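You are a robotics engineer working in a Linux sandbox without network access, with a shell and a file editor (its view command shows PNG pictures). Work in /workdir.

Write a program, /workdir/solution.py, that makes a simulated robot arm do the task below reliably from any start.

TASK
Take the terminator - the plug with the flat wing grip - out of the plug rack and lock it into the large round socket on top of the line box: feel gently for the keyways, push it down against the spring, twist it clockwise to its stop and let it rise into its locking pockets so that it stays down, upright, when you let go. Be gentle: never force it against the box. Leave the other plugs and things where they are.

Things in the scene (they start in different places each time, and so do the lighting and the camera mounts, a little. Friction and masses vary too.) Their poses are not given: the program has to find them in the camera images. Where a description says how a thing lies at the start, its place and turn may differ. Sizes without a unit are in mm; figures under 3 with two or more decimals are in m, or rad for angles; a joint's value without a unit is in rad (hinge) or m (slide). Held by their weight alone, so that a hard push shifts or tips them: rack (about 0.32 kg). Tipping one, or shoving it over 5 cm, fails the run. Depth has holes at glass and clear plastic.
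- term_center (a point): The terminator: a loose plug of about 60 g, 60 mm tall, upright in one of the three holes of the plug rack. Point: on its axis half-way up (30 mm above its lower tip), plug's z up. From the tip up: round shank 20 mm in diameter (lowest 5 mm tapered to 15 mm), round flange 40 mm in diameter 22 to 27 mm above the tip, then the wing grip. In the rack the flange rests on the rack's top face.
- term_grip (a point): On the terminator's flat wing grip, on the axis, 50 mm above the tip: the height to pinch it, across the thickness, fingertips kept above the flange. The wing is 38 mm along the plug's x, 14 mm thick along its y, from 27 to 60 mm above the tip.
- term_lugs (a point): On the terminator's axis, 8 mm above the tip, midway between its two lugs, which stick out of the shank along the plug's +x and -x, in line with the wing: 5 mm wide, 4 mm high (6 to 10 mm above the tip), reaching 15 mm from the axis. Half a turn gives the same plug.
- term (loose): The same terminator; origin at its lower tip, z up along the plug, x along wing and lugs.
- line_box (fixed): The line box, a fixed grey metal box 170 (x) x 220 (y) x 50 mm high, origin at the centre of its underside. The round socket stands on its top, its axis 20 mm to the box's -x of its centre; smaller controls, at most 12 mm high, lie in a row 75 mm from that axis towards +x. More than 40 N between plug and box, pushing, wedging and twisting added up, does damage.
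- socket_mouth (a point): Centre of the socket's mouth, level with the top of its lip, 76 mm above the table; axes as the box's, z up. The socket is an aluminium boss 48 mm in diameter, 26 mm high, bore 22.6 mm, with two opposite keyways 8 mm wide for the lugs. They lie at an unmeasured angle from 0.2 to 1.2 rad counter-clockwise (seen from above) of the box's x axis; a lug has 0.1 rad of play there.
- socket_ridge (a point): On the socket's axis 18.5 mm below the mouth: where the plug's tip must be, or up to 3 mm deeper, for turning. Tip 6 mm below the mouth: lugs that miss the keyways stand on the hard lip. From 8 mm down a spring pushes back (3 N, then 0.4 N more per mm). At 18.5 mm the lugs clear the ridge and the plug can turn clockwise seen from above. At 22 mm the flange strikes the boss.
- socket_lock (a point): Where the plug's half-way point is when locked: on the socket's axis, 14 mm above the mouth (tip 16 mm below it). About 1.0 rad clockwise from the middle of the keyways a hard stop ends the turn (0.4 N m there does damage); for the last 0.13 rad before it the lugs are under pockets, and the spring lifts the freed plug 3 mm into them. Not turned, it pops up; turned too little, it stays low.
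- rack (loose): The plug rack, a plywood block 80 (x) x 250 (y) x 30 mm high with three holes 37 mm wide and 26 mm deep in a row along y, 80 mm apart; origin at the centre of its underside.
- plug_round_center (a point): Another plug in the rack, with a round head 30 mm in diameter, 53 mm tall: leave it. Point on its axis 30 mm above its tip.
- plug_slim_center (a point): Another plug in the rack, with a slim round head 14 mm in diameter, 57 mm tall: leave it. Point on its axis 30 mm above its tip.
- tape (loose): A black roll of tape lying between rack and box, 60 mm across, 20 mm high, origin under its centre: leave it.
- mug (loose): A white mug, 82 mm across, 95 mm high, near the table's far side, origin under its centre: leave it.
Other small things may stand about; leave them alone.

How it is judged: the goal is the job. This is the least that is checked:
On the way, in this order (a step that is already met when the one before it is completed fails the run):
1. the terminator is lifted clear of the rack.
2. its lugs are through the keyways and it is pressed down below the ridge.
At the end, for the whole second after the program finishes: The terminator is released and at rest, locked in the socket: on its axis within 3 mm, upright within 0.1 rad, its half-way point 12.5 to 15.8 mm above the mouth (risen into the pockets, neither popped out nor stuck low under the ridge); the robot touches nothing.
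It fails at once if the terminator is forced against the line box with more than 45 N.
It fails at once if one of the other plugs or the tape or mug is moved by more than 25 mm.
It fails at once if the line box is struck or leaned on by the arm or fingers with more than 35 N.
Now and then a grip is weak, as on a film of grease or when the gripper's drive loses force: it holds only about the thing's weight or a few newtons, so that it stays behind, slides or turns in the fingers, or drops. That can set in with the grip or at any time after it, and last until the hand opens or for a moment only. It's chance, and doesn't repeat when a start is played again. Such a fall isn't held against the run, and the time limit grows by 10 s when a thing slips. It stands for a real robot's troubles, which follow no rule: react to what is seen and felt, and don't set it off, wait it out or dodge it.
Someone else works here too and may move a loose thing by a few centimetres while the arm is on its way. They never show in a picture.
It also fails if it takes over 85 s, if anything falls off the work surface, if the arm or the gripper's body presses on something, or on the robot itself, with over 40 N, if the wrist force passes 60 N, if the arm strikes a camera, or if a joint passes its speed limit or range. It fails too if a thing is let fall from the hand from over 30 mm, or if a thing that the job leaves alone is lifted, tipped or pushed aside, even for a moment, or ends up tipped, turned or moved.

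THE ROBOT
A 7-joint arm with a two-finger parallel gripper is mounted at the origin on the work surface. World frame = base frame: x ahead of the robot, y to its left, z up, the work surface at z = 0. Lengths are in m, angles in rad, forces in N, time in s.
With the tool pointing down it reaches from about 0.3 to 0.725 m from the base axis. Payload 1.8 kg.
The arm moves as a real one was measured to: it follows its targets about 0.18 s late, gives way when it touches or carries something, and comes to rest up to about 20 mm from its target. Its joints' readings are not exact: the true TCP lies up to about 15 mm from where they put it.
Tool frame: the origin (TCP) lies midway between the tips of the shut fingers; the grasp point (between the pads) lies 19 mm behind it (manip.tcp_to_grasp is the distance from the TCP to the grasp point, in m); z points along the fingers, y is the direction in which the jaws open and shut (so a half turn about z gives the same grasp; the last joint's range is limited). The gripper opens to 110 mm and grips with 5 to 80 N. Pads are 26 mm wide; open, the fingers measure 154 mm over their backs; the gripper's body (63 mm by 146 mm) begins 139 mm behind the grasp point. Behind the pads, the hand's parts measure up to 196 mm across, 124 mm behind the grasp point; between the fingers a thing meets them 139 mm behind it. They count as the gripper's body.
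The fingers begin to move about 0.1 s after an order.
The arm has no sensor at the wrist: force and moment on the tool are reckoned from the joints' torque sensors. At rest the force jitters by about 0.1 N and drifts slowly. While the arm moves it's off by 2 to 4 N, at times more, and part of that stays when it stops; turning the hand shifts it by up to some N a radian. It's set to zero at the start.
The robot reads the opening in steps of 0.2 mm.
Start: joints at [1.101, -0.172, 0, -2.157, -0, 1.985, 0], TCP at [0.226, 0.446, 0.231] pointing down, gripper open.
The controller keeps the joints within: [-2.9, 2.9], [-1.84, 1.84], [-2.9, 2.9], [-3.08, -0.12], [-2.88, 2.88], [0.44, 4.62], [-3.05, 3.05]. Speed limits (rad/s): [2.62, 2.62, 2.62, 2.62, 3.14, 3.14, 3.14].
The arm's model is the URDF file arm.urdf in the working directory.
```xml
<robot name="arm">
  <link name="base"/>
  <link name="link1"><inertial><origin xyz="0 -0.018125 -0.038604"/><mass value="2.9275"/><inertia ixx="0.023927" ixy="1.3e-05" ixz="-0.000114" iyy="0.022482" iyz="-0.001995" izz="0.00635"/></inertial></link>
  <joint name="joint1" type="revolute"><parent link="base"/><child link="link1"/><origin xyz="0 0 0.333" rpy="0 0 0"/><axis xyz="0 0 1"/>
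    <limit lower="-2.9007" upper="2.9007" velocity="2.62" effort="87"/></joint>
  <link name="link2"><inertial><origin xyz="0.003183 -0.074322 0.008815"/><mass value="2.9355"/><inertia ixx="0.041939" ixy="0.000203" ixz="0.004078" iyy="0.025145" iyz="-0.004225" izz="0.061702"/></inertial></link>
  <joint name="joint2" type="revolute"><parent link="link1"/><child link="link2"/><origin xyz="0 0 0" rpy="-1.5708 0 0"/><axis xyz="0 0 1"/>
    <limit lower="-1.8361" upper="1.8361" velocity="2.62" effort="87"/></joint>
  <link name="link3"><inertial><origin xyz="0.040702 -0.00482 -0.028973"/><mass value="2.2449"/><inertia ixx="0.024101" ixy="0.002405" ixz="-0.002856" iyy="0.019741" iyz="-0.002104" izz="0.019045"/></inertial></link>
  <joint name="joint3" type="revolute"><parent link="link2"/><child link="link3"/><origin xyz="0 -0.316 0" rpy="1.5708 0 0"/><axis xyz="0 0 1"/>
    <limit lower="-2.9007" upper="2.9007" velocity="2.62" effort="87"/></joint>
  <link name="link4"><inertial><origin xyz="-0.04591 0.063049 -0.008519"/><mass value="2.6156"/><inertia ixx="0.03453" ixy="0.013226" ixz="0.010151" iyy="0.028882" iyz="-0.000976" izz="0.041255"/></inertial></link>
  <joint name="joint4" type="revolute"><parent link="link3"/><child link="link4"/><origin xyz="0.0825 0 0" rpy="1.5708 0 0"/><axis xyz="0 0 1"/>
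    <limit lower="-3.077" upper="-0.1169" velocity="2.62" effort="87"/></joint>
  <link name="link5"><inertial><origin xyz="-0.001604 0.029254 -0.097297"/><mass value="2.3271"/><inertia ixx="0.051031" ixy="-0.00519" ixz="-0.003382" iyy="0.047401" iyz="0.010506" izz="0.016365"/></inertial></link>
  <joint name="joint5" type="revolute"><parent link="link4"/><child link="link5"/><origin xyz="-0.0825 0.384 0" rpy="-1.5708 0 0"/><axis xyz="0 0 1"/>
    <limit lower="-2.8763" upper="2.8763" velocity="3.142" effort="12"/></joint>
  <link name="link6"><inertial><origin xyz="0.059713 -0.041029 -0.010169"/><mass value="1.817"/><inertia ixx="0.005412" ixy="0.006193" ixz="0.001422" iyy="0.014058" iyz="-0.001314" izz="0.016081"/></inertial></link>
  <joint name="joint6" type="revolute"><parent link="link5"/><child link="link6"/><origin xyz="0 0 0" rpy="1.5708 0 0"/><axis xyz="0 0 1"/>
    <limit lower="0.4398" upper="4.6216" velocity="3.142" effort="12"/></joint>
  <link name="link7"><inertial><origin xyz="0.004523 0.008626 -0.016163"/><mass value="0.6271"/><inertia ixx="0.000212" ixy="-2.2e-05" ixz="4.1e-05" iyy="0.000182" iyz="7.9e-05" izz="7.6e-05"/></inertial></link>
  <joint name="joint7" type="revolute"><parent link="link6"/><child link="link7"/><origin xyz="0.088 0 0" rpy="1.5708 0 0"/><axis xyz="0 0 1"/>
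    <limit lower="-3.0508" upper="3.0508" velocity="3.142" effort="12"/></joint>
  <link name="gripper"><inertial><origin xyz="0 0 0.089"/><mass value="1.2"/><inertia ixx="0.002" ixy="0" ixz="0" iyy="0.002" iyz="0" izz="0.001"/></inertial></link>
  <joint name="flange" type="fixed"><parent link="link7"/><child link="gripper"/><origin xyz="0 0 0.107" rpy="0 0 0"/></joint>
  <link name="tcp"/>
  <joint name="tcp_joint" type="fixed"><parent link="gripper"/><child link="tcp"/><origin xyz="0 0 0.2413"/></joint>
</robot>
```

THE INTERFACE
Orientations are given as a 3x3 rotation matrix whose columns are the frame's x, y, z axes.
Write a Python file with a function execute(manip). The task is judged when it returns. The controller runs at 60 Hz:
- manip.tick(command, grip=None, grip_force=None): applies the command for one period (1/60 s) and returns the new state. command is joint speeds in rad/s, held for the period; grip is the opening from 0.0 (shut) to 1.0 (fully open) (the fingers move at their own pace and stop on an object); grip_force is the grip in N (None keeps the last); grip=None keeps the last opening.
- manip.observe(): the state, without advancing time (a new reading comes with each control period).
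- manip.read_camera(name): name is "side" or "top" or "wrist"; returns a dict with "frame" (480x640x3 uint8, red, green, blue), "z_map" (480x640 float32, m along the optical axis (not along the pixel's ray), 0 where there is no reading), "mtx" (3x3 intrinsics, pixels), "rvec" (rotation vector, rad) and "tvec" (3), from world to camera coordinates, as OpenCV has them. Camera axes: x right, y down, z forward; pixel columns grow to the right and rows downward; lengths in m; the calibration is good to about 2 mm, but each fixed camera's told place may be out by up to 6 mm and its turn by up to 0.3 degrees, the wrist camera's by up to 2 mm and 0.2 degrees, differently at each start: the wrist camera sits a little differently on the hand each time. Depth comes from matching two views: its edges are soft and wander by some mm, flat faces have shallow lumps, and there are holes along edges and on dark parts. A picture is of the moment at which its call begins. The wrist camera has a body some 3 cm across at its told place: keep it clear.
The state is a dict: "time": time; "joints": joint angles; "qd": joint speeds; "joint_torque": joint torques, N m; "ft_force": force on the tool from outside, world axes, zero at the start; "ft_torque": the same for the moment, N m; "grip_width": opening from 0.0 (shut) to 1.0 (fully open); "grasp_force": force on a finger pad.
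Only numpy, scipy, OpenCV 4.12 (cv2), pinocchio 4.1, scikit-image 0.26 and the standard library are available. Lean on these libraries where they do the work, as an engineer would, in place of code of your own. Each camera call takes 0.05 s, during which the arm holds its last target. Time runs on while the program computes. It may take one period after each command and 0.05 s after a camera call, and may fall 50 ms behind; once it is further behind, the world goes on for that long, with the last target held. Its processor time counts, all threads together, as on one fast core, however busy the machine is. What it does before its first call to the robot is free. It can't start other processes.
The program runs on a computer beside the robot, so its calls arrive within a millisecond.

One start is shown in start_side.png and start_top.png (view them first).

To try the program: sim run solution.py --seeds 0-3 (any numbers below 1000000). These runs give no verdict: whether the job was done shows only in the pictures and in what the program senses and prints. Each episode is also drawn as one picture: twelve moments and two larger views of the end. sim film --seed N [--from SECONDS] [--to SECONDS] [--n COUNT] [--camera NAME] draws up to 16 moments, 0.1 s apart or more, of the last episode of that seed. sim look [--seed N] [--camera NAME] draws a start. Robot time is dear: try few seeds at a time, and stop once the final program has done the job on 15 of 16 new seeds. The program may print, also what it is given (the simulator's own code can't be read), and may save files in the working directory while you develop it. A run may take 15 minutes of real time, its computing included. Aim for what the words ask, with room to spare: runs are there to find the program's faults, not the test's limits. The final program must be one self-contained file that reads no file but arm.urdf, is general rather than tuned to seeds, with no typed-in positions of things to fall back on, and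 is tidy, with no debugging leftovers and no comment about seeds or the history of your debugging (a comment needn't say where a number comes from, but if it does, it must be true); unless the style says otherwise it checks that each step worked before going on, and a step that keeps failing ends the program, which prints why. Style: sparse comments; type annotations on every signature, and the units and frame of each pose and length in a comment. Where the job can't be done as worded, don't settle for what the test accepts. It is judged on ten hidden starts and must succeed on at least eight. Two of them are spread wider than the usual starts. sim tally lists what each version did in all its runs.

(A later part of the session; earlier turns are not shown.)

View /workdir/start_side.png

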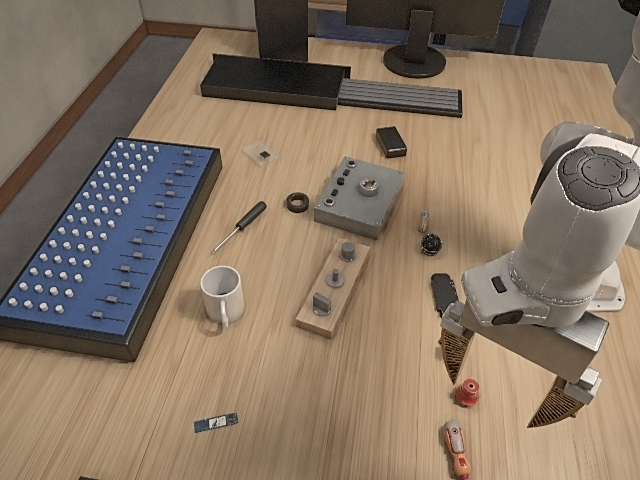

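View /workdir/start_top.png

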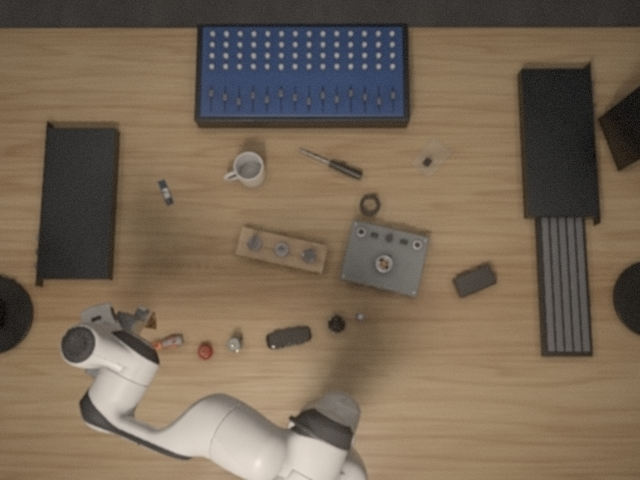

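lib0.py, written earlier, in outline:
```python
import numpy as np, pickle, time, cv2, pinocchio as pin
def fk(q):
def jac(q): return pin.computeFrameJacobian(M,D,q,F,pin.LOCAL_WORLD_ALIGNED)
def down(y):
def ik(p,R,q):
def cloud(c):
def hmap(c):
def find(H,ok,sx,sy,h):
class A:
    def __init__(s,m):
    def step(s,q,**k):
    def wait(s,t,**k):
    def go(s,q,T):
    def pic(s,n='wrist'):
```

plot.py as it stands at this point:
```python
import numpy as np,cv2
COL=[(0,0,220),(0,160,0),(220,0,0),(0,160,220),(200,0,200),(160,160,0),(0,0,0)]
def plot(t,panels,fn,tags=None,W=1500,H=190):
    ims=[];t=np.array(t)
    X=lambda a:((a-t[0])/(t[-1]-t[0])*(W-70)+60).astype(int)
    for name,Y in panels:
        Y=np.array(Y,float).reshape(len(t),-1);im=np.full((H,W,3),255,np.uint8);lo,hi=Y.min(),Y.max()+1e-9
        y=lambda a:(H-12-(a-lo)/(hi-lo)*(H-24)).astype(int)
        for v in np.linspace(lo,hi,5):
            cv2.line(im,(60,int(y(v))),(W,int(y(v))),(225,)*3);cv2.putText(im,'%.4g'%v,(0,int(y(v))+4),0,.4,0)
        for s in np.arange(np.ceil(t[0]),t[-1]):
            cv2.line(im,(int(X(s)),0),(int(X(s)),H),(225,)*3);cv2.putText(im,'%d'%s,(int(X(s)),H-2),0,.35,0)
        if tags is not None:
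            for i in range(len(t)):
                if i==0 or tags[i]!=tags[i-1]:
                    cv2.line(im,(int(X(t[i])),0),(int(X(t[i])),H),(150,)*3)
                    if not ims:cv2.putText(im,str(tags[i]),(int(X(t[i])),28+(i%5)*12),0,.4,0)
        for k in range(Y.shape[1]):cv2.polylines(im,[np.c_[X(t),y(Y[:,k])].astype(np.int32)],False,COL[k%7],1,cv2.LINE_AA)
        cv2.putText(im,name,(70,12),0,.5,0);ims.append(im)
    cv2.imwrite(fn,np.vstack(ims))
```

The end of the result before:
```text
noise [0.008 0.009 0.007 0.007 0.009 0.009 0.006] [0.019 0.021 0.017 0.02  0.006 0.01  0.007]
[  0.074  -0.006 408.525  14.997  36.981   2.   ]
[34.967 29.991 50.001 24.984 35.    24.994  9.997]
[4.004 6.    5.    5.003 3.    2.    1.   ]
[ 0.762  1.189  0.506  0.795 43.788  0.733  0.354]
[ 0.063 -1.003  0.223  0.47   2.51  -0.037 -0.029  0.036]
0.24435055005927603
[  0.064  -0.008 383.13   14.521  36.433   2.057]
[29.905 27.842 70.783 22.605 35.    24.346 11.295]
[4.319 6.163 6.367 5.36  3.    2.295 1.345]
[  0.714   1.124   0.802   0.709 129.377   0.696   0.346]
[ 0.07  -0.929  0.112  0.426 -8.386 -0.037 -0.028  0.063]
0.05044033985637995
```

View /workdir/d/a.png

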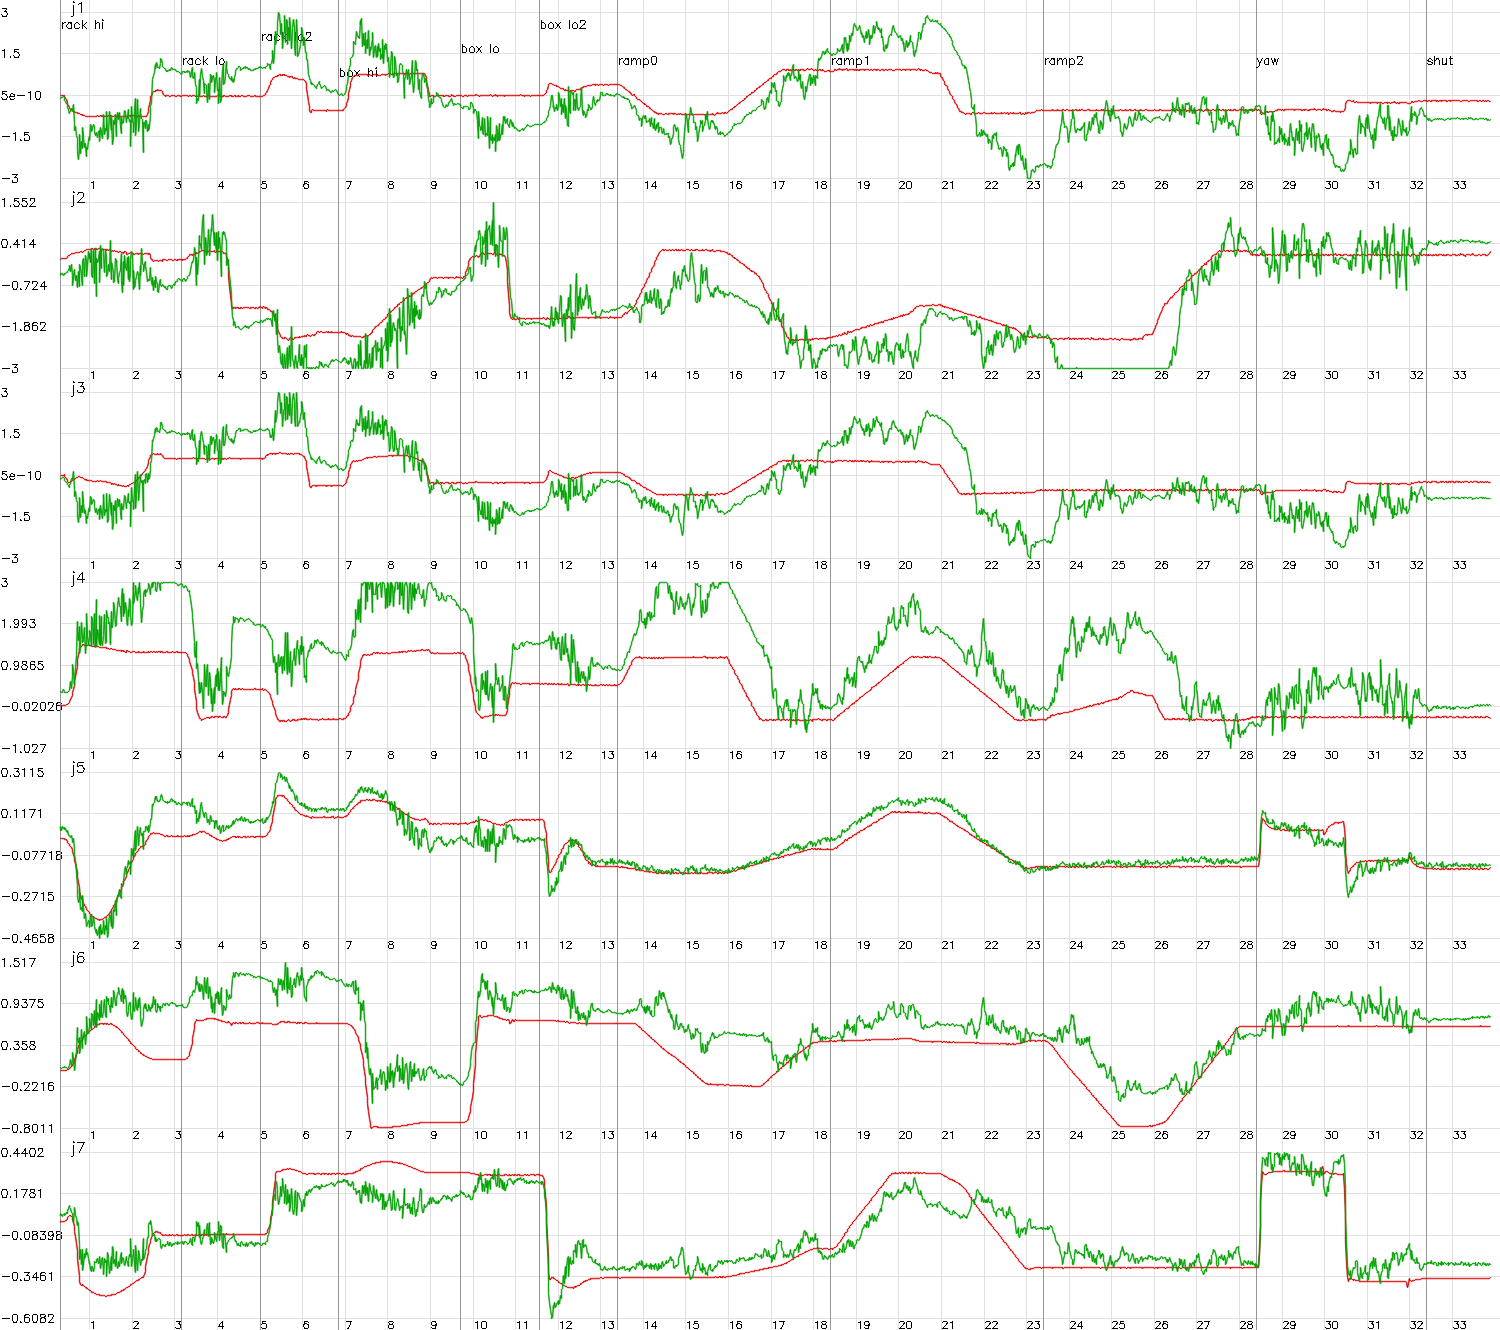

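```bash
cd /workdir; cat > v4.py <<'E'
from lib0 import *
import glob
from scipy.optimize import least_squares
np.set_printoptions(precision=4,suppress=True,linewidth=150)
o=pickle.load(open(sorted(glob.glob('d/p1*'))[-1],'rb'));V=[]
for c in o['pics'][2:]:
    P=cloud(c);z=c['z_map'];Q=P[(z>0)&(abs(P[...,2])<.02)]
    for t in(.01,.005,.002,.002):
        A_=np.c_[Q[:,:2],np.ones(len(Q))];w=np.linalg.lstsq(A_,Q[:,2],rcond=None)[0];Q=Q[abs(A_@w-Q[:,2])<t]
    T=fk(c['s']['joints']);n=np.r_[-w[:2],1];d=w[2]/np.linalg.norm(n);n/=np.linalg.norm(n)
    V.append((c['s']['joints'],T[:3,:3].T@n,n@T[:3,3]-d,T))
def res(x):
    r=[]
    for q,n,h,_ in V:
        T=fk(q+x[:7]);r+=[(T[:3,:3]@pin.exp3(x[8:11])@n)[:2]/.001,[(T[2,3]-h-x[7])/.0005]]
    return np.concatenate(r+[x[:7]/.01,x[7:]/.002])
r=least_squares(res,np.zeros(11));print(r.x,r.fun[:21].reshape(-1,3))
ims=[]
for i,zz,ctr in[(3,.076,(.59,.242)),(4,.076,(.59,.242)),(5,.076,(.59,.242)),(1,.068,(.59,-.1775))]:
    c=o['pics'][2+i];q,n,h,T=V[i];W=fk(q+r.x[:7])@np.linalg.inv(T)
    R=cv2.Rodrigues(c['rvec'])[0];C=np.eye(4);C[:3,:3]=R;C[:3,3]=c['tvec'];C=C@np.linalg.inv(W)
    P=cloud(c)@W[:3,:3].T+W[:3,3];m=(abs(P[...,2]-zz)<.003)&(np.linalg.norm(P[...,:2]-ctr,axis=-1)<.04);ctr=P[m].mean(0);print(ctr)
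    x,y=np.mgrid[200:-200:-1,200:-200:-1]*.00018
    G=np.stack([x+ctr[0],y+ctr[1],x*0+ctr[2]],-1)@C[:3,:3].T+C[:3,3];uv=(G@c['mtx'].T);uv=(uv[...,:2]/uv[...,2:]).astype('f4')
    H=cv2.remap(P[...,2].astype('f4'),uv,None,cv2.INTER_NEAREST)
    ims.append(np.vstack([cv2.remap(c['frame'][...,::-1].copy(),uv,None,cv2.INTER_CUBIC),cv2.applyColorMap(np.clip((H-zz+.035)/.04*255,0,255).astype(np.uint8),cv2.COLORMAP_TURBO)]))
cv2.imwrite('d/a.png',np.hstack(ims))
E
python3 v4.py
```

View /workdir/d/a.png

```text
[ 0.      0.0017  0.0057 -0.0008  0.0329 -0.0075 -0.0004 -0.0005 -0.0002  0.0014 -0.    ] [[ 0.3173  0.3277 -0.272 ]
 [ 0.1838  0.0793 -0.0234]
 [ 0.2797  0.1056 -0.0371]
 [-0.0864 -0.1973 -0.1154]
 [-0.2722 -0.3321  0.1804]
 [-0.0343 -0.0393  0.1212]
 [-0.1404  0.0097  0.0861]]
[0.5908 0.2372 0.0749]
[0.5909 0.2374 0.0751]
[0.5909 0.2371 0.075 ]
[ 0.5994 -0.1848  0.0672]
```

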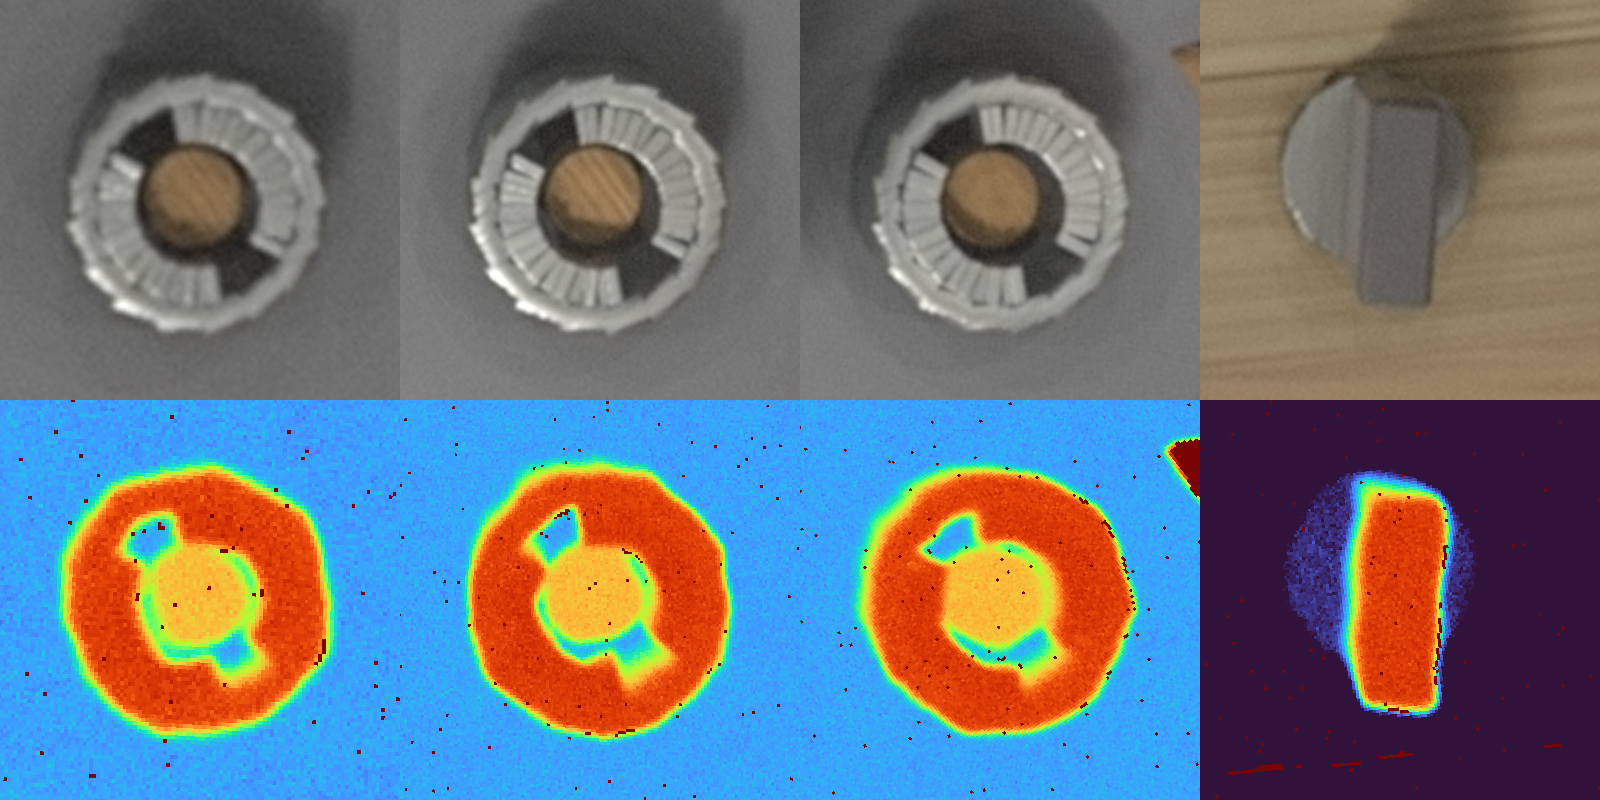

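```bash
cd /workdir; cat > off.py <<'E'
from lib0 import *
from plot import plot
from collections import deque
KQ=np.array([40,30,50,25,35,25,10.]);DQ=np.array([4,6,5,5,3,2,1.]);KX=np.repeat([400,15.],3);DX=np.repeat([37,2.],3)
FR=np.array([.72,1.12,.55,.73,.7,.7,.35]);FL=M.getFrameId('gripper')
def gains(q):
    J=pin.computeFrameJacobian(M,D,q,FL,pin.LOCAL_WORLD_ALIGNED);return np.diag(KQ)+J.T@(KX[:,None]*J),np.diag(DQ)+J.T@(DX[:,None]*J)
class Sim:
    def __init__(s,q,f,b):s.q=q.copy();s.v=0*q;s.c=deque([q.copy()]*4,4);s.f=f;s.b=b;s.l=0*q
    def tick(s,qc):
        s.c.append(qc.copy());K,B=gains(s.q);Mm=pin.crba(M,D,s.q)+.1*np.eye(7);h=DT/3;W=np.linalg.inv(Mm+h*B)
        for _ in range(3):
            v=W@(Mm@s.v+h*(K@(s.c[0]-s.q)-s.b))+W@s.l
            for _ in range(12):
                for i in range(7):
                    n=np.clip(s.l[i]-v[i]/W[i,i],-s.f[i]*h,s.f[i]*h);v+=W[:,i]*(n-s.l[i]);s.l[i]=n
            s.v=v;s.q=s.q+h*v
        return s.q
def run(share,eps,rate,ki,fs,seed,pl=False):
    rng=np.random.default_rng(seed)
    q0=ik(np.array([.55,.3,.2]),down(0),np.array([0.3,0,0,-2,0,2,0.]));S=Sim(q0,FR*fs*rng.uniform(.85,1.15,7),np.array([.05,-1,.1,.45,0,-.04,0])*rng.uniform(-1,1))
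    ref=deque([q0]*5,5);qc=q0.copy();bias=0*q0;vp=0*q0;p0=np.array([.55,.3,.2]);y0=0;E=[];marks=[]
    for p,y,T in[([.55,-.2,.15],.3,2),([.56,-.19,.04],.3,1.5),([.56,.2,.14],.8,2),([.56,.2,.115],.8,.8),([.562,.199,.115],.82,.3),([.562,.199,.09],.82,2.5),([.561,.2,.09],-.1,2.5)]:
        p=np.array(p);n=int(T*60);i0=len(E)
        for i in range(1,n+49):
            u=min(i/n,1);u=10*u**3-15*u**4+6*u**5
            r=ik(p0+(p-p0)*u,down(y0+(y-y0)*u),ref[-1]+np.eye(7)[2]*0);v=(r-ref[-1])/DT;ref.append(r);e=ref[0]-S.q
            K,B=gains(r);push=np.clip((e+.3*v)/eps,-1,1)
            w=1/(1+(abs(v).max()/.15)**2)
            bias+=w*DT*(rate*FR*np.clip(e/eps,-1,1)+ki*K@e)
            tau=B@v+pin.crba(M,D,r)@(v-vp)/DT+share*FR*push+bias;vp=v
            qc=qc+np.clip(r+np.linalg.solve(K,tau)-qc,-2*DT,2*DT);S.tick(qc)
            E.append(np.r_[(fk(S.q)[:3,3]-fk(ref[1])[:3,3])*1e3,(S.q-ref[1])*1e3])
        a=np.linalg.norm(np.array(E)[i0:,:3],axis=1);marks.append((a.max(),a[-20:].max()));p0=p;y0=y
    E=np.array(E)
    if pl:plot(np.arange(len(E))*DT,[('p',E[:,:3]),('q',E[:,3:])],'d/a.png',H=350)
    return np.array(marks)
def job(a):
    m=np.array([run(*a,fs,s) for s,fs in enumerate([.7,1,1.3])]);return a,m.max(0).T
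if __name__=='__main__':
    import multiprocessing as mp,itertools
    np.set_printoptions(precision=1,suppress=True,linewidth=170)
    for a,m in mp.Pool(4).map(job,list(itertools.product([.6,.85],[.0007,.002],[.5,1.5],[0,2]))):print(a,m[0],m[1])
E
OMP_NUM_THREADS=1 python3 off.py
```

```text
(0.6, 0.0007, 0.5, 0) [ 8.4  5.2 11.1  5.7  2.9  4.6  1.8] [6.1 4.6 5.7 2.8 2.7 1.7 1.8]
(0.6, 0.0007, 0.5, 2) [8.2 3.6 9.  3.8 2.3 2.4 1.5] [0.5 0.3 0.5 1.1 2.2 0.4 1.3]
(0.6, 0.0007, 1.5, 0) [8.5 3.4 8.6 6.  2.4 4.5 1.6] [2.7 0.5 2.3 1.8 2.1 1.2 0.8]
(0.6, 0.0007, 1.5, 2) [8.4 6.6 5.  4.5 1.8 2.4 1.9] [1.5 0.5 1.1 1.3 1.3 1.2 0.9]
(0.6, 0.002, 0.5, 0) [ 8.3  5.1 11.1  5.9  3.5  4.2  1.8] [6.1 4.5 5.9 3.5 2.4 1.8 1.8]
(0.6, 0.002, 0.5, 2) [8.2 5.  8.3 4.  2.3 2.8 2.3] [0.6 0.7 0.9 1.7 2.2 0.3 1.1]
(0.6, 0.002, 1.5, 0) [8.5 5.4 7.4 4.3 2.4 3.4 1.7] [2.6 1.  1.8 1.7 2.3 0.4 1.5]
(0.6, 0.002, 1.5, 2) [8.3 4.9 8.1 4.7 1.8 3.1 1.5] [1.2 0.7 0.9 1.  1.7 0.7 1.1]
(0.85, 0.0007, 0.5, 0) [6.8 3.4 7.2 3.3 1.5 2.2 1.5] [4.  2.7 3.6 1.6 1.5 0.5 1.5]
(0.85, 0.0007, 0.5, 2) [6.6 2.1 5.5 2.5 2.5 2.8 1.4] [0.8 0.4 0.6 0.5 1.7 0.4 0.6]
(0.85, 0.0007, 1.5, 0) [6.8 2.8 5.7 4.5 2.7 2.  1.2] [2.  0.4 0.7 0.7 1.5 0.6 0.2]
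(0.85, 0.0007, 1.5, 2) [6.6 7.1 4.6 2.6 1.8 2.1 1.7] [1.2 0.7 0.7 0.8 1.3 0.6 0.7]
(0.85, 0.002, 0.5, 0) [6.7 3.6 7.9 4.5 2.1 2.1 1.7] [4.  2.8 4.5 2.6 1.3 1.  1.7]
(0.85, 0.002, 0.5, 2) [6.6 3.9 6.7 2.8 2.3 1.3 2. ] [0.7 0.6 0.9 1.1 1.8 0.5 0.8]
(0.85, 0.002, 1.5, 0) [6.7 4.2 6.  3.7 2.5 2.1 1.9] [1.5 1.  1.1 0.7 2.1 0.7 1. ]
(0.85, 0.002, 1.5, 2) [6.5 3.2 6.8 3.3 2.7 2.2 1.8] [0.8 0.7 0.9 0.8 1.9 0.7 0.5]
```

```bash
cd /workdir; cat > off2.py <<'E'
from off import *
def run(share,eps,rate,kp,fs,seed,pl=False):
    rng=np.random.default_rng(seed)
    q0=ik(np.array([.55,.3,.2]),down(0),np.array([0.3,0,0,-2,0,2,0.]));S=Sim(q0,FR*fs*rng.uniform(.85,1.15,7),np.array([.05,-1,.1,.45,0,-.04,0])*rng.uniform(-1,1))
    S.c=deque([q0]*(4+seed%2),4+seed%2)
    ref=deque([q0]*4,4);qc=q0.copy();bias=0*q0;vp=0*q0;p0=np.array([.55,.3,.2]);y0=0;E=[];marks=[];f=FR.copy();C=deque([q0]*4,4);Q=deque([q0]*3,3);nud=0*q0
    for p,y,T in[([.55,-.2,.15],.3,2),([.56,-.19,.04],.3,1.5),([.56,.2,.14],.8,2),([.56,.2,.115],.8,.8),([.562,.199,.115],.82,.3),([.562,.199,.09],.82,2.5),([.561,.2,.09],-.1,2.5)]:
        p=np.array(p);n=int(T*60);i0=len(E)
        for i in range(1,n+49):
            u=min(i/n,1);u=10*u**3-15*u**4+6*u**5
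            r=ik(p0+(p-p0)*u,down(y0+(y-y0)*u),ref[-1]);v=(r-ref[-1])/DT;e=ref[0]-S.q;ref.append(r)
            K,B=gains(r);Mm=pin.crba(M,D,r)+.1*np.eye(7)
            qd=(Q[2]-Q[1])/DT;qdd=(Q[2]-2*Q[1]+Q[0])/DT**2
            obs=K@(C[0]-Q[2])-B@qd-Mm@qdd;s=np.sign(qd)*(abs(qd)>.004);w=1/(1+(abs(qd).max()/.3)**2)
            res=np.clip(obs-bias-f*s,-FR/2,FR/2)*abs(s)*w
            bias+=.05*res;f+=.03*res*s
            push=np.clip((e+.3*v)/eps,-1,1)
            nud=np.where(s!=0,nud*.85,nud*.98+DT*rate*FR*push*abs(push))
            tau=B@v+Mm@(v-vp)/DT+share*f*push+bias+nud+kp*K@e;vp=v
            qc=qc+np.clip(r+np.linalg.solve(K,tau)-qc,-2*DT,2*DT);S.tick(qc);C.append(qc);Q.append(S.q)
            E.append(np.r_[(fk(S.q)[:3,3]-fk(ref[0])[:3,3])*1e3,(S.q-ref[0])*1e3,f/S.f])
        a=np.linalg.norm(np.array(E)[i0:,:3],axis=1);marks.append((a.max(),a[-20:].max()));p0=p;y0=y
    E=np.array(E)
    if pl:plot(np.arange(len(E))*DT,[('p',E[:,:3]),('q',E[:,3:10]),('f',E[:,10:])],'d/a.png',H=350)
    return np.array(marks)
def job(a):
    m=np.array([run(*a,fs,s) for s,fs in enumerate([.7,1,1.3])]);return a,m.max(0).T
if __name__=='__main__':
    import multiprocessing as mp,itertools
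    np.set_printoptions(precision=1,suppress=True,linewidth=170)
    for a,m in mp.Pool(4).map(job,list(itertools.product([.85,1],[.0004,.001],[.7,2],[0,.6]))):print(a,m[0],m[1])
E
OMP_NUM_THREADS=1 python3 off2.py
```

```text
(0.85, 0.0004, 0.7, 0) [4.8 1.8 3.3 1.3 1.4 1.2 0.6] [1.6 0.9 0.5 0.7 0.5 0.8 0.2]
(0.85, 0.0004, 0.7, 0.6) [3.4 1.2 2.2 1.  1.2 0.8 0.4] [0.7 0.4 0.3 0.4 0.4 0.3 0.3]
(0.85, 0.0004, 2, 0) [4.7 1.7 3.1 1.4 0.8 1.2 0.5] [1.  0.5 0.6 0.4 0.3 0.6 0.2]
(0.85, 0.0004, 2, 0.6) [3.4 1.3 2.  1.  1.2 0.9 0.6] [0.5 0.3 0.3 0.3 0.3 0.3 0.2]
(0.85, 0.001, 0.7, 0) [4.8 1.8 3.3 1.4 1.4 1.3 0.7] [1.6 1.  0.5 0.9 0.6 0.8 0.5]
(0.85, 0.001, 0.7, 0.6) [3.4 1.2 2.2 1.1 1.3 0.8 0.6] [0.7 0.7 0.4 0.7 0.4 0.6 0.5]
(0.85, 0.001, 2, 0) [4.7 1.7 3.1 1.4 1.2 1.2 0.6] [1.1 0.7 0.5 0.5 0.5 0.4 0.3]
(0.85, 0.001, 2, 0.6) [3.4 1.2 2.1 1.1 1.  0.8 0.5] [0.5 0.5 0.4 0.6 0.5 0.3 0.3]
(1, 0.0004, 0.7, 0) [5.2 1.1 3.  0.7 0.6 0.6 0.4] [0.5 0.2 0.2 0.3 0.2 0.2 0.1]
(1, 0.0004, 0.7, 0.6) [3.7 1.  1.9 0.6 0.6 0.3 0.4] [0.2 0.1 0.1 0.2 0.2 0.1 0.2]
(1, 0.0004, 2, 0) [5.2 1.5 2.9 1.2 1.6 1.  0.5] [0.4 0.4 0.3 0.4 0.3 0.2 0.1]
(1, 0.0004, 2, 0.6) [3.7 1.4 1.9 0.9 1.2 0.8 0.6] [0.3 0.2 0.3 0.3 0.6 0.2 0.2]
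(1, 0.001, 0.7, 0) [5.2 1.4 3.  0.7 0.8 0.7 0.5] [0.4 0.5 0.3 0.4 0.5 0.5 0.4]
(1, 0.001, 0.7, 0.6) [3.7 1.2 1.9 0.6 0.6 0.5 0.5] [0.4 0.5 0.3 0.6 0.5 0.4 0.4]
(1, 0.001, 2, 0) [5.2 1.5 2.9 1.1 1.3 1.  0.6] [0.2 0.5 0.3 0.6 0.4 0.4 0.3]
(1, 0.001, 2, 0.6) [3.7 1.3 1.9 0.8 0.8 1.1 0.6] [0.5 0.5 0.2 0.5 0.4 0.4 0.3]
```

```bash
cd /workdir; cat > core.py <<'E'
"""Take the terminator from the plug rack and lock it into the line box's bayonet socket.

Lengths are in m, angles in rad, forces in N. "World" is the base frame after calibration; a pose
is a 4x4 transform and a yaw is counter-clockwise from world x, seen from above.
"""
from collections import deque
from dataclasses import dataclass
from typing import Any, Callable, Optional

import cv2
import numpy as np
import pinocchio as pin
from scipy import ndimage
from scipy.optimize import least_squares, minimize

Array = np.ndarray
DT = 1 / 60
UP = np.array([0.0, 0.0, 1.0])

# Plug frame, m: origin at the tip, z up the axis, x along the wing.
PLUG_HEIGHT = 0.060
WING_LENGTH, WING_THICKNESS = 0.038, 0.014
FLANGE_RADIUS, FLANGE_BOTTOM, FLANGE_TOP = 0.020, 0.022, 0.027
TCP_ABOVE_TIP = 0.0315
# Scene, m; heights are world z.
BOX_SIZE = (0.170, 0.220, 0.050)
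RACK_SIZE = (0.080, 0.250, 0.030)
MOUTH_Z = 0.076
BOSS_RADIUS, BORE_RADIUS = 0.024, 0.0113
TRAVEL_Z = 0.145  # of the TCP
STROKE = 0.110  # full opening of the jaws

# Identified response of the arm: joint and flange impedance, and dry friction in the joints (N m).
JOINT_STIFFNESS = np.array([40, 30, 50, 25, 35, 25, 10.0])
JOINT_DAMPING = np.array([4, 6, 5, 5, 3, 2, 1.0])
FLANGE_STIFFNESS = np.repeat([400, 15.0], 3)
FLANGE_DAMPING = np.repeat([37, 2.0], 3)
JOINT_FRICTION = np.array([0.72, 1.12, 0.55, 0.73, 0.7, 0.7, 0.35])
ROTOR_INERTIA = 0.1
DELAY_TICKS = 4


class Failure(Exception):
    """A step did not work."""


def wrap(angle: float, period: float) -> float:
    return (angle + period / 2) % period - period / 2


def pose_of(rotation: Array, position: Array) -> Array:
    pose = np.eye(4)
    pose[:3, :3], pose[:3, 3] = rotation, position
    return pose


def upright(xy: Array, z: float, yaw: float) -> Array:
    """World pose at (xy, z) with its z axis up."""
    return pose_of(pin.exp3(UP * yaw), np.r_[xy[:2], z])


def hand_down(xy: Array, z: float, yaw: float) -> Array:
    """World pose of a TCP at (xy, z) that points down."""
    return upright(xy, z, yaw) @ np.diag([1.0, -1, -1, 1])


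def yaw_of(pose: Array) -> float:
    return float(np.arctan2(pose[1, 0], pose[0, 0]))


def transform(pose: Array, points: Array) -> Array:
    return points @ pose[:3, :3].T + pose[:3, 3]


class Arm:
    """Pose servo that cancels the arm's damping and joint friction and keeps it compliant."""

    def __init__(self, manip: Any) -> None:
        self.model = pin.buildModelFromUrdf("arm.urdf")
        self.data = self.model.createData()
        self.tcp_id = self.model.getFrameId("tcp")
        self.flange_id = self.model.getFrameId("gripper")
        self.manip = manip
        self.state = manip.observe()
        q = self.state["joints"].copy()
        self.offsets = np.zeros(7)  # true joint angles minus their readings
        self.references = deque([q] * DELAY_TICKS, DELAY_TICKS)
        self.targets = deque([q] * DELAY_TICKS, DELAY_TICKS)
        self.readings = deque([q] * 3, 3)
        self.forces = deque([self.state["ft_force"]] * 6, 6)
        self.speed = np.zeros(7)
        self.friction = JOINT_FRICTION.copy()
        self.bias = np.zeros(7)
        self.nudge = np.zeros(7)
        self.effort = np.zeros(7)  # joint torques spent on friction and contact, N m
        self.opening, self.grip_force = STROKE, 40.0
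        self.touching = False
        self.press = 0.0  # downward force added at the TCP

    def fk(self, q: Array) -> Array:
        pin.framesForwardKinematics(self.model, self.data, q)
        return self.data.oMf[self.tcp_id].homogeneous

    def jacobian(self, q: Array, frame: int) -> Array:
        return pin.computeFrameJacobian(self.model, self.data, q, frame, pin.LOCAL_WORLD_ALIGNED)

    def ik(self, pose: Array, start: Array, steps: int = 2) -> Array:
        """Joint readings near `start` that put the TCP at the world pose."""
        q = start + self.offsets
        mobility = np.array([1, 1, 0.02, 1, 1, 1, 1])
        for _ in range(steps):
            now = self.fk(q)
            error = np.r_[pose[:3, 3] - now[:3, 3], pin.log3(pose[:3, :3] @ now[:3, :3].T)]
            jac = self.jacobian(q, self.tcp_id)
            q = q + mobility * (jac.T @ np.linalg.solve(jac * mobility @ jac.T + 1e-5 * np.eye(6), error))
        return q - self.offsets

    @property
    def pose(self) -> Array:
        """Measured world pose of the TCP."""
        return self.fk(self.state["joints"] + self.offsets)

    @property
    def goal(self) -> Array:
        """World pose that the TCP is asked to have."""
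        return self.fk(self.references[-1] + self.offsets)

    @property
    def force(self) -> Array:
        return np.mean(self.forces, axis=0)

    @property
    def width(self) -> float:
        return self.state["grip_width"] * STROKE

    def step(self, reference: Array) -> None:
        """Serve the joint reference for one control period."""
        before, last, q = self.readings
        jac = self.jacobian(q, self.flange_id)
        stiffness = np.diag(JOINT_STIFFNESS) + jac.T * FLANGE_STIFFNESS @ jac
        damping = np.diag(JOINT_DAMPING) + jac.T * FLANGE_DAMPING @ jac
        inertia = pin.crba(self.model, self.data, q) + ROTOR_INERTIA * np.eye(7)
        qd = (q - last) / DT
        self.effort = (stiffness @ (self.targets[0] - q) - damping @ qd
                       - inertia @ (q - 2 * last + before) / DT**2 - self.bias)
        sliding = np.sign(qd) * (abs(qd) > 0.004)
        speed = (reference - self.references[-1]) / DT
        error = self.references[0] - q
        push = np.clip((error + 0.3 * speed) / (0.002 if self.touching else 0.0005), -1, 1)
        if self.touching:
            self.nudge *= 0.9
        else:
            # A joint that slides freely shows its friction and the error of the gravity model.
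            surprise = np.clip(self.effort - self.friction * sliding, -JOINT_FRICTION / 2, JOINT_FRICTION / 2)
            surprise *= abs(sliding) / (1 + (abs(qd).max() / 0.3) ** 2)
            self.bias += 0.05 * surprise
            self.friction = np.clip(self.friction + 0.03 * surprise * sliding, 0.4 * JOINT_FRICTION, 1.8 * JOINT_FRICTION)
            self.nudge = np.where(sliding != 0, 0.85 * self.nudge,
                                  0.98 * self.nudge + 0.7 * DT * JOINT_FRICTION * push * abs(push))
        torque = (damping @ speed + inertia @ (speed - self.speed) / DT + self.friction * push + self.bias
                  + self.nudge + 0.6 * stiffness @ error - self.press * self.jacobian(q, self.tcp_id)[2])
        change = reference + np.linalg.solve(stiffness, torque) - self.targets[-1]
        command = np.clip(change / DT, -2.2, 2.2)
        self.state = self.manip.tick(command, grip=self.opening / STROKE, grip_force=self.grip_force)
        self.speed = speed
        self.references.append(reference)
        self.targets.append(self.targets[-1] + command * DT)
        self.readings.append(self.state["joints"])
        self.forces.append(self.state["ft_force"])

    def track(self, pose: Array) -> None:
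        self.step(self.ik(pose, self.references[-1]))

    def wait(self, seconds: float) -> None:
        for _ in range(round(seconds / DT)):
            self.step(self.references[-1])

    def settle(self, tolerance: float = 0.0005, timeout: float = 0.8) -> None:
        """Wait until the TCP rests within `tolerance` (m) of its goal."""
        calm = 0
        for _ in range(round(timeout / DT)):
            self.step(self.references[-1])
            near = np.linalg.norm(self.pose[:3, 3] - self.goal[:3, 3]) < tolerance
            calm = calm + 1 if near and abs(self.readings[2] - self.readings[1]).max() < 0.01 * DT else 0
            if calm >= 5:
                return

    def move(self, pose: Array, speed: float = 0.3, stop: Optional[Callable[[], bool]] = None) -> bool:
        """Move the TCP straight to a world pose at a mean `speed` (m/s); False if `stop` cut it short."""
        start = self.goal
        shift = pose[:3, 3] - start[:3, 3]
        turn = pin.log3(pose[:3, :3] @ start[:3, :3].T)
        distance = np.linalg.norm(shift)
        ticks = round((0.35 + max(distance / speed, np.linalg.norm(turn) / 1.0)) / DT)
        for u in np.arange(1, ticks + 1) / ticks:
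            share = u**3 * (10 - 15 * u + 6 * u**2)
            self.track(pose_of(pin.exp3(share * turn) @ start[:3, :3], start[:3, 3] + share * shift))
            if stop is not None and stop():
                return False
        return True

    def set_jaws(self, opening: float, force: float) -> None:
        """Order an opening (m) and wait until the fingers have stopped."""
        self.opening, self.grip_force = opening, force
        self.wait(0.2)
        for _ in range(15):
            width = self.width
            self.wait(0.1)
            if abs(self.width - width) < 0.0003:
                return


@dataclass
class View:
    """One picture, with its points (480x640x3, m, NaN in holes) in the camera frame."""

    colour: Array
    local: Array
    intrinsics: Array
    pose: Array  # of the camera, world
    joints: Array

    @property
    def points(self) -> Array:
        return transform(self.pose.astype(np.float32), self.local)

    def pixels(self, points: Array) -> Array:
        """Column and row at which world points appear."""
        projected = transform(np.linalg.inv(self.pose), points) @ self.intrinsics.T
        return projected[..., :2] / projected[..., 2:]


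class Eyes:
    """The cameras, and a calibration of the joint readings and wrist camera against the table."""

    def __init__(self, arm: Arm) -> None:
        self.arm = arm
        self.told_mount = np.eye(4)  # wrist camera in the tool frame
        self.mount_error = np.zeros(6)
        self.tables: list[tuple[Array, Array, float]] = []  # joints, normal and height in the camera frame
        self.sockets: list[tuple[Array, Array]] = []  # joints, mouth in the camera frame

    def mount(self, error: Array) -> Array:
        return pose_of(pin.exp3(error[3:]) @ self.told_mount[:3, :3], self.told_mount[:3, 3] + error[:3])

    def wrist_pose(self, joints: Array) -> Array:
        return self.arm.fk(joints + self.arm.offsets) @ self.mount(self.mount_error)

    def look(self, name: str = "wrist") -> View:
        joints = self.arm.manip.observe()["joints"]
        shot = self.arm.manip.read_camera(name)
        k = shot["mtx"]
        depth = np.where(shot["z_map"] > 0, shot["z_map"], np.nan)
        cols = (np.arange(depth.shape[1]) - k[0, 2]) / k[0, 0]
        rows = (np.arange(depth.shape[0])[:, None] - k[1, 2]) / k[1, 1]
        local = np.stack([cols * depth, rows * depth, depth], axis=-1).astype(np.float32)
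        pose = np.linalg.inv(pose_of(cv2.Rodrigues(shot["rvec"])[0], shot["tvec"]))
        if name == "wrist":
            if not self.tables:
                self.told_mount = np.linalg.inv(self.arm.fk(joints)) @ pose
            pose = self.wrist_pose(joints)
        return View(shot["frame"], local, k, pose, joints)

    def survey(self) -> View:
        """A wrist picture whose view of the table also refines the calibration."""
        view = self.look()
        points = view.points[::5, ::5].reshape(-1, 3)
        points = points[abs(points[:, 2]) < 0.03].astype(float)
        if len(points) < 500:
            raise Failure("the wrist camera does not see the table")
        design = np.c_[points[:, :2], np.ones(len(points))]
        fit = least_squares(lambda w: design @ w - points[:, 2], np.zeros(3), lambda w: design,
                            loss="cauchy", f_scale=0.001).x
        scale = np.linalg.norm(np.r_[fit[:2], 1])
        normal = np.r_[-fit[:2], 1] / scale
        self.tables.append((view.joints, view.pose[:3, :3].T @ normal, normal @ view.pose[:3, 3] - fit[2] / scale))
        self.calibrate()
        view.pose = self.wrist_pose(view.joints)
        return view

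    def calibrate(self) -> None:
        """Make the table level at z = 0, and the socket stand still, in all views so far."""

        def residuals(x: Array) -> Array:
            mount = self.mount(x[7:])
            parts = [x[:7] / 0.015, x[7:10] / 0.0012, x[10:] / 0.002]
            for joints, normal, height in self.tables:
                camera = self.arm.fk(joints + x[:7]) @ mount
                parts += [camera[:2, :3] @ normal / 0.001, [(camera[2, 3] - height) / 0.0004]]
            if self.sockets:
                seen = np.array([transform(self.arm.fk(joints + x[:7]) @ mount, mouth)[:2]
                                 for joints, mouth in self.sockets])
                parts.append((seen - seen.mean(axis=0)).ravel() / 0.0002)
            return np.concatenate(parts)

        x = least_squares(residuals, np.r_[self.arm.offsets, self.mount_error], method="lm", diff_step=1e-4, max_nfev=80).x
        self.arm.offsets, self.mount_error = x[:7], x[7:]


def find_block(view: View, size: tuple[float, float, float]) -> tuple[Array, float]:
    """World xy and yaw (modulo pi) of the flat top that best matches a block's size (m)."""
    cell, corner, shape = 0.005, np.array([0.15, -0.6]), (150, 240)
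    points = view.points.reshape(-1, 3)
    points = points[points[:, 2] < 0.15]
    index = np.floor((points[:, :2] - corner) / cell).astype(int)
    inside = ((index >= 0) & (index < shape)).all(axis=1)
    flat = np.ravel_multi_index(index[inside].T, shape)
    heights = points[inside, 2] - np.median(points[inside, 2])
    count = np.bincount(flat, minlength=np.prod(shape))
    height = (np.bincount(flat, heights, np.prod(shape)) / np.maximum(count, 1)).reshape(shape)
    top = (abs(height - size[2]) < 0.011).astype(np.float32)
    x, y = np.mgrid[-33:34, -33:34] * cell
    best = (-np.inf, np.zeros(2), 0.0)
    for yaw in np.arange(-np.pi / 2, np.pi / 2, 0.07):
        outside = np.maximum(abs(x * np.cos(yaw) + y * np.sin(yaw)) - size[0] / 2,
                             abs(y * np.cos(yaw) - x * np.sin(yaw)) - size[1] / 2)
        face, rim = outside < 0, (outside >= 0) & (outside < 0.025)
        kernel = (face / face.sum() - rim / rim.sum()).astype(np.float32)
        score = cv2.filter2D(top, -1, kernel, borderType=cv2.BORDER_CONSTANT)
        if score.max() > best[0]:
            best = (score.max(), corner + cell * (np.array(np.unravel_index(score.argmax(), shape)) + 0.5), yaw)
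    if best[0] < 0.4:
        raise Failure(f"no block of {size} m is in sight")
    return best[1], best[2]


def patches(points: Array, mask: Array, least: int) -> list[Array]:
    """The points of each connected part of an image mask that has at least `least` pixels."""
    labels, _ = ndimage.label(mask)
    return [points[box][labels[box] == n] for n, box in enumerate(ndimage.find_objects(labels), 1)
            if np.count_nonzero(labels[box] == n) >= least]


def find_socket(view: View, near: Array) -> tuple[Array, float]:
    """World position of the socket's mouth, within 0.07 m of `near` (xy), and the keyways' yaw modulo pi."""
    points = view.points
    lips = [p for p in patches(points, abs(points[..., 2] - MOUTH_Z) < 0.004, 300)
            if np.linalg.norm(p[:, :2].mean(axis=0) - near[:2]) < 0.07
            and abs(cv2.minEnclosingCircle(p[:, :2].copy())[1] - BOSS_RADIUS) < 0.004]
    if not lips:
        raise Failure("the socket is not in sight")
    lip = max(lips, key=len).astype(float)
    centre, z = lip[:, :2].mean(axis=0), float(np.median(lip[:, 2]))
    # The keyways are the two gaps in the lip; their edges are then sharpened on the colour picture.
    spokes = (lip[:, :2] - centre) @ [1, 1j]
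    spokes = spokes[(abs(spokes) > 0.012) & (abs(spokes) < 0.017)]
    yaw = np.angle(-np.mean((spokes / abs(spokes)) ** 2)) / 2
    grey = cv2.GaussianBlur(view.colour[..., 2].astype(np.float32), (0, 0), 0.8)
    arc, slot, radii = np.linspace(0.45, np.pi - 0.45, 24), np.linspace(-0.2, 0.2, 8), np.linspace(0.0125, 0.0165, 12)

    def contrast(x: Array) -> float:
        total = 0.0
        for sign in (1, -1):
            side, gap = np.exp(1j * (0.31 + sign * 0.0007 / radii)), sign * 0.0007
            outline = np.concatenate([(BORE_RADIUS + gap) * np.exp(1j * arc), (0.0175 + gap) * np.exp(1j * slot),
                                      (0.0232 - gap) * np.exp(1j * np.linspace(0, np.pi, 24, endpoint=False)),
                                      radii * side, radii / side])
            spots = np.r_[outline, -outline] * np.exp(1j * (yaw + x[2] / 15)) + (centre + x[:2] / 1000) @ [1, 1j]
            cols, rows = view.pixels(np.c_[spots.real, spots.imag, np.full(len(spots), z)]).T
            total += sign * np.log(ndimage.map_coordinates(grey, [rows, cols], order=1) + 10).mean()
        return -total

    fit = minimize(contrast, np.zeros(3), method="Nelder-Mead", bounds=[(-2, 2)] * 3,
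                   options={"initial_simplex": np.r_[np.zeros((1, 3)), 0.6 * np.eye(3)], "xatol": 0.03, "fatol": 1e-3})
    print("sock", fit.x, fit.fun, z)
    return np.r_[centre + fit.x[:2] / 1000, z], float(yaw + fit.x[2] / 15)


def find_wing(view: View) -> Optional[Array]:
    """World pose of an upright terminator, from the flat top of its wing."""
    points = view.points
    for patch in patches(points, (points[..., 2] > 0.056) & (points[..., 2] < 0.072), 150):
        top = patch[patch[:, 2] > np.percentile(patch[:, 2], 75) - 0.003].astype(float)
        variances, axes = np.linalg.eigh(np.cov(top[:, :2].T))
        thickness, length = np.sqrt(12 * abs(variances))
        if abs(length - WING_LENGTH) < 0.005 and abs(thickness - WING_THICKNESS) < 0.004:
            print("wing", length, thickness, top.mean(0))
            return upright(top.mean(axis=0), np.median(top[:, 2]) - PLUG_HEIGHT, np.arctan2(axes[1, 1], axes[0, 1]))
    return None
E
cat > harness.py <<'E'

import pickle as _pk, time as _tm, sys as _sys, traceback as _tb
_execute = execute
class _Rec:
    def __init__(s, m): s.m=m; s.log=[]; s.pics=[]; s.tcp_to_grasp=m.tcp_to_grasp; s.arm=None; s.hook=globals().get('_hook')
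    def tag(s):
        f=_sys._getframe(2); names=[]
        while f:
            me=f.f_locals.get('self')
            if type(me).__name__=='Arm': s.arm=me
            elif type(me).__name__=='Job': names.append(f.f_code.co_name); s.job=me
            f=f.f_back
        return names[0] if names else ''
    def observe(s): return s.m.observe()
    def tick(s, c, **k):
        t=s.tag()
        if s.hook: s.hook(s,t,k)
        st=s.m.tick(c, **k); a=s.arm
        s.log.append(dict(st, tag=t, ref=a.references[0], off=a.offsets, eff=a.effort, press=a.press, fr=a.friction, bias=a.bias.copy())); return st
    def read_camera(s, n):
        st=s.m.observe(); c=s.m.read_camera(n); f=_sys._getframe(1).f_locals['self']
        s.pics.append(dict(c, s=st, name=n, tag=s.tag(), off=f.arm.offsets, me=f.mount_error)); return c
def execute(manip):
    np.set_printoptions(precision=4, suppress=True, linewidth=170)
    r=_Rec(manip); name='d/r_%d.pkl'%(_tm.time_ns()//1000%10**11); print(name)
    try: _execute(r)
    finally: _pk.dump(dict(log=r.log, pics=r.pics), open(name,'wb'))
E
cat > job1.py <<'E'
class Job:
    def __init__(self, manip):
        self.arm=Arm(manip); self.eyes=Eyes(self.arm)
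    def sock(self):
        a,e=self.arm,self.eyes
        v=e.look('top');e.look('side');box,_=find_block(v,BOX_SIZE);self.rack,self.ryaw=find_block(v,RACK_SIZE)
        az=np.arctan2(box[1],box[0]);p=box;yaw=0
        for i in range(3):
            back=np.array([np.cos(yaw),np.sin(yaw)])*(.03 if i==0 else 0)
            a.move(hand_down(p[:2]-back,.17 if i==0 else .11,yaw));a.settle()
            v=e.survey();p,key=find_socket(v,p);e.sockets.append((v.joints,transform(np.linalg.inv(v.pose),p)));e.calibrate()
            key=wrap(key-.7,np.pi)+.7;yaw=key-1 if i==0 else key
            print(p,key,a.offsets,e.mount_error)
        self.key=key
    def pick(self):
        a,e=self.arm,self.eyes
        a.move(hand_down(a.goal[:2,3],.16,yaw_of(a.goal)))
        a.move(hand_down(self.rack-.03*np.array([np.cos(self.ryaw),np.sin(self.ryaw)]),.17,self.ryaw));a.settle()
        P=find_wing(e.survey());yaw=wrap(yaw_of(P),np.pi);a.opening=.06
        a.move(hand_down(P[:2,3],.09,yaw));a.settle()
        P=find_wing(e.survey());yaw=wrap(yaw_of(P)-yaw,np.pi)+yaw;a.opening=.044
        a.move(hand_down(P[:2,3],P[2,3]+TCP_ABOVE_TIP,yaw),.08);a.settle()
        find_wing(e.look())
        a.touching=True;a.set_jaws(0,50);print('w',a.width,a.state['grasp_force']);e.look()
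        self.hold=np.linalg.inv(a.pose)@upright(P[:2,3],P[2,3],yaw);print(self.hold)
        a.touching=False
        a.move(hand_down(P[:2,3],TRAVEL_Z,yaw),.12);a.settle();e.look()
    def carry(self):
        a,e=self.arm,self.eyes
        j,m=e.sockets[-1];self.p=transform(e.wrist_pose(j),m)
        a.move(hand_down(self.p,TRAVEL_Z,self.key));a.settle();e.look()
        a.move(self.at(-.004,self.key),.08);a.settle();e.look()
    def at(self,d,y):return upright(self.p,self.p[2]-d,y)@np.linalg.inv(self.hold)
    def depth(self):return self.p[2]-(self.arm.pose@self.hold)[2,3]
    def tick(self,d,y,cap):
        a=self.arm;a.press=np.clip(a.press+(d-self.depth())*2500*DT,0,cap);a.track(self.at(d,y))
    def insert(self):
        a=self.arm;a.touching=True;d=-.004
        for i in range(260):
            d=min(d+.01*DT,.020,self.depth()+.003);self.tick(d,self.key,6 if self.depth()<.01 else 11)
        print('depth',self.depth(),a.press);self.eyes.look()
    def turn(self):
        a=self.arm;y=self.key;v=0;eff=[]
        if self.depth()<.019:return
        while y>self.key-1.12:
            v=min(v+.02,.4,.04+max(0,y-(self.key-.88))*2.5);y-=v*DT;self.tick(.020,y,11);eff.append(a.effort[6])
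            if y<self.key-.9 and np.mean(eff[-2:])>np.median(eff[-60:])+.1:break
        print('stop',self.key-yaw_of(a.pose),self.key-y)
        self.y=yaw_of(a.pose)+.03
    def rise(self):
        a=self.arm
        for i in range(20):self.tick(.02,self.y,11)
        self.eyes.look()
        for i in range(70):self.tick(max(.0165,.02-i*.005*DT),self.y,11)
        self.eyes.look()
    def release(self):
        a=self.arm;a.opening=.05;a.wait(.1);a.press=0;a.wait(.5);a.touching=False;self.eyes.look()
        a.move(hand_down(self.p,.14,self.y),.1);a.settle();self.eyes.look()
def execute(manip):
    j=Job(manip);j.sock();j.pick();j.carry();j.insert();j.turn();j.rise();j.release()
E
cat core.py job1.py harness.py > dev.py; sim run dev.py --seeds 2-2
```

```text
seed 2: ran (36.5 s, 0.22 s of it while the program computed)
  peaks (forces smoothed over 0.04 s; joint_speed as a share of its limit): {'wrist_N': 7.25, 'joint_speed': 0.57}
  printed:
    d/r_24128551648.pkl
    sock [-0.8472  0.0168  1.5591] -0.6179203987121582 0.07526522874832153
    [ 0.5157 -0.1429  0.0753] 0.8480608955499642 [ 0.     -0.0006 -0.001  -0.0019  0.0352 -0.0079 -0.0001] [-0.     -0.     -0.0001  0.0007  0.     -0.    ]
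    sock [-0.8269  0.4673 -0.1891] -0.5188302993774414 0.07530929148197174
    [ 0.5158 -0.1415  0.0753] 0.8349830122704005 [-0.     -0.0006 -0.0024 -0.0001  0.0352 -0.0101  0.0003] [ 0.0003 -0.0004  0.0004  0.0009  0.0003  0.0001]
    sock [ 0.0066 -0.5137  0.3057] -0.6974544525146484 0.07535608112812042
    [ 0.517  -0.1443  0.0754] 0.856568931573795 [ 0.     -0.0005 -0.0005 -0.0012  0.0338 -0.0095 -0.0012] [ 0.0016 -0.0011 -0.      0.0019  0.001   0.0001]
    wing 0.0352751027097688 0.012596917947132335 [0.6041 0.3    0.0675]
    wing 0.035206034936275915 0.011566119927523728 [0.6027 0.3016 0.0675]
    wing 0.03593286129319068 0.012455839980609425 [0.6028 0.3015 0.0675]
    w 0.011706787330316742 49.99982240551617
    [[ 1.     -0.0005  0.0005 -0.0003]
     [-0.0005 -1.      0.0003 -0.0002]
     [ 0.0005 -0.0003 -1.      0.0312]
     [ 0.      0.      0.      1.    ]]
    depth 0.01968316600798943 8.536967822226352
    stop 1.0824751591649702 1.0899970780627815
seed 2 drawn, picture: /workdir/pics/film_3_2.png
1 run
```

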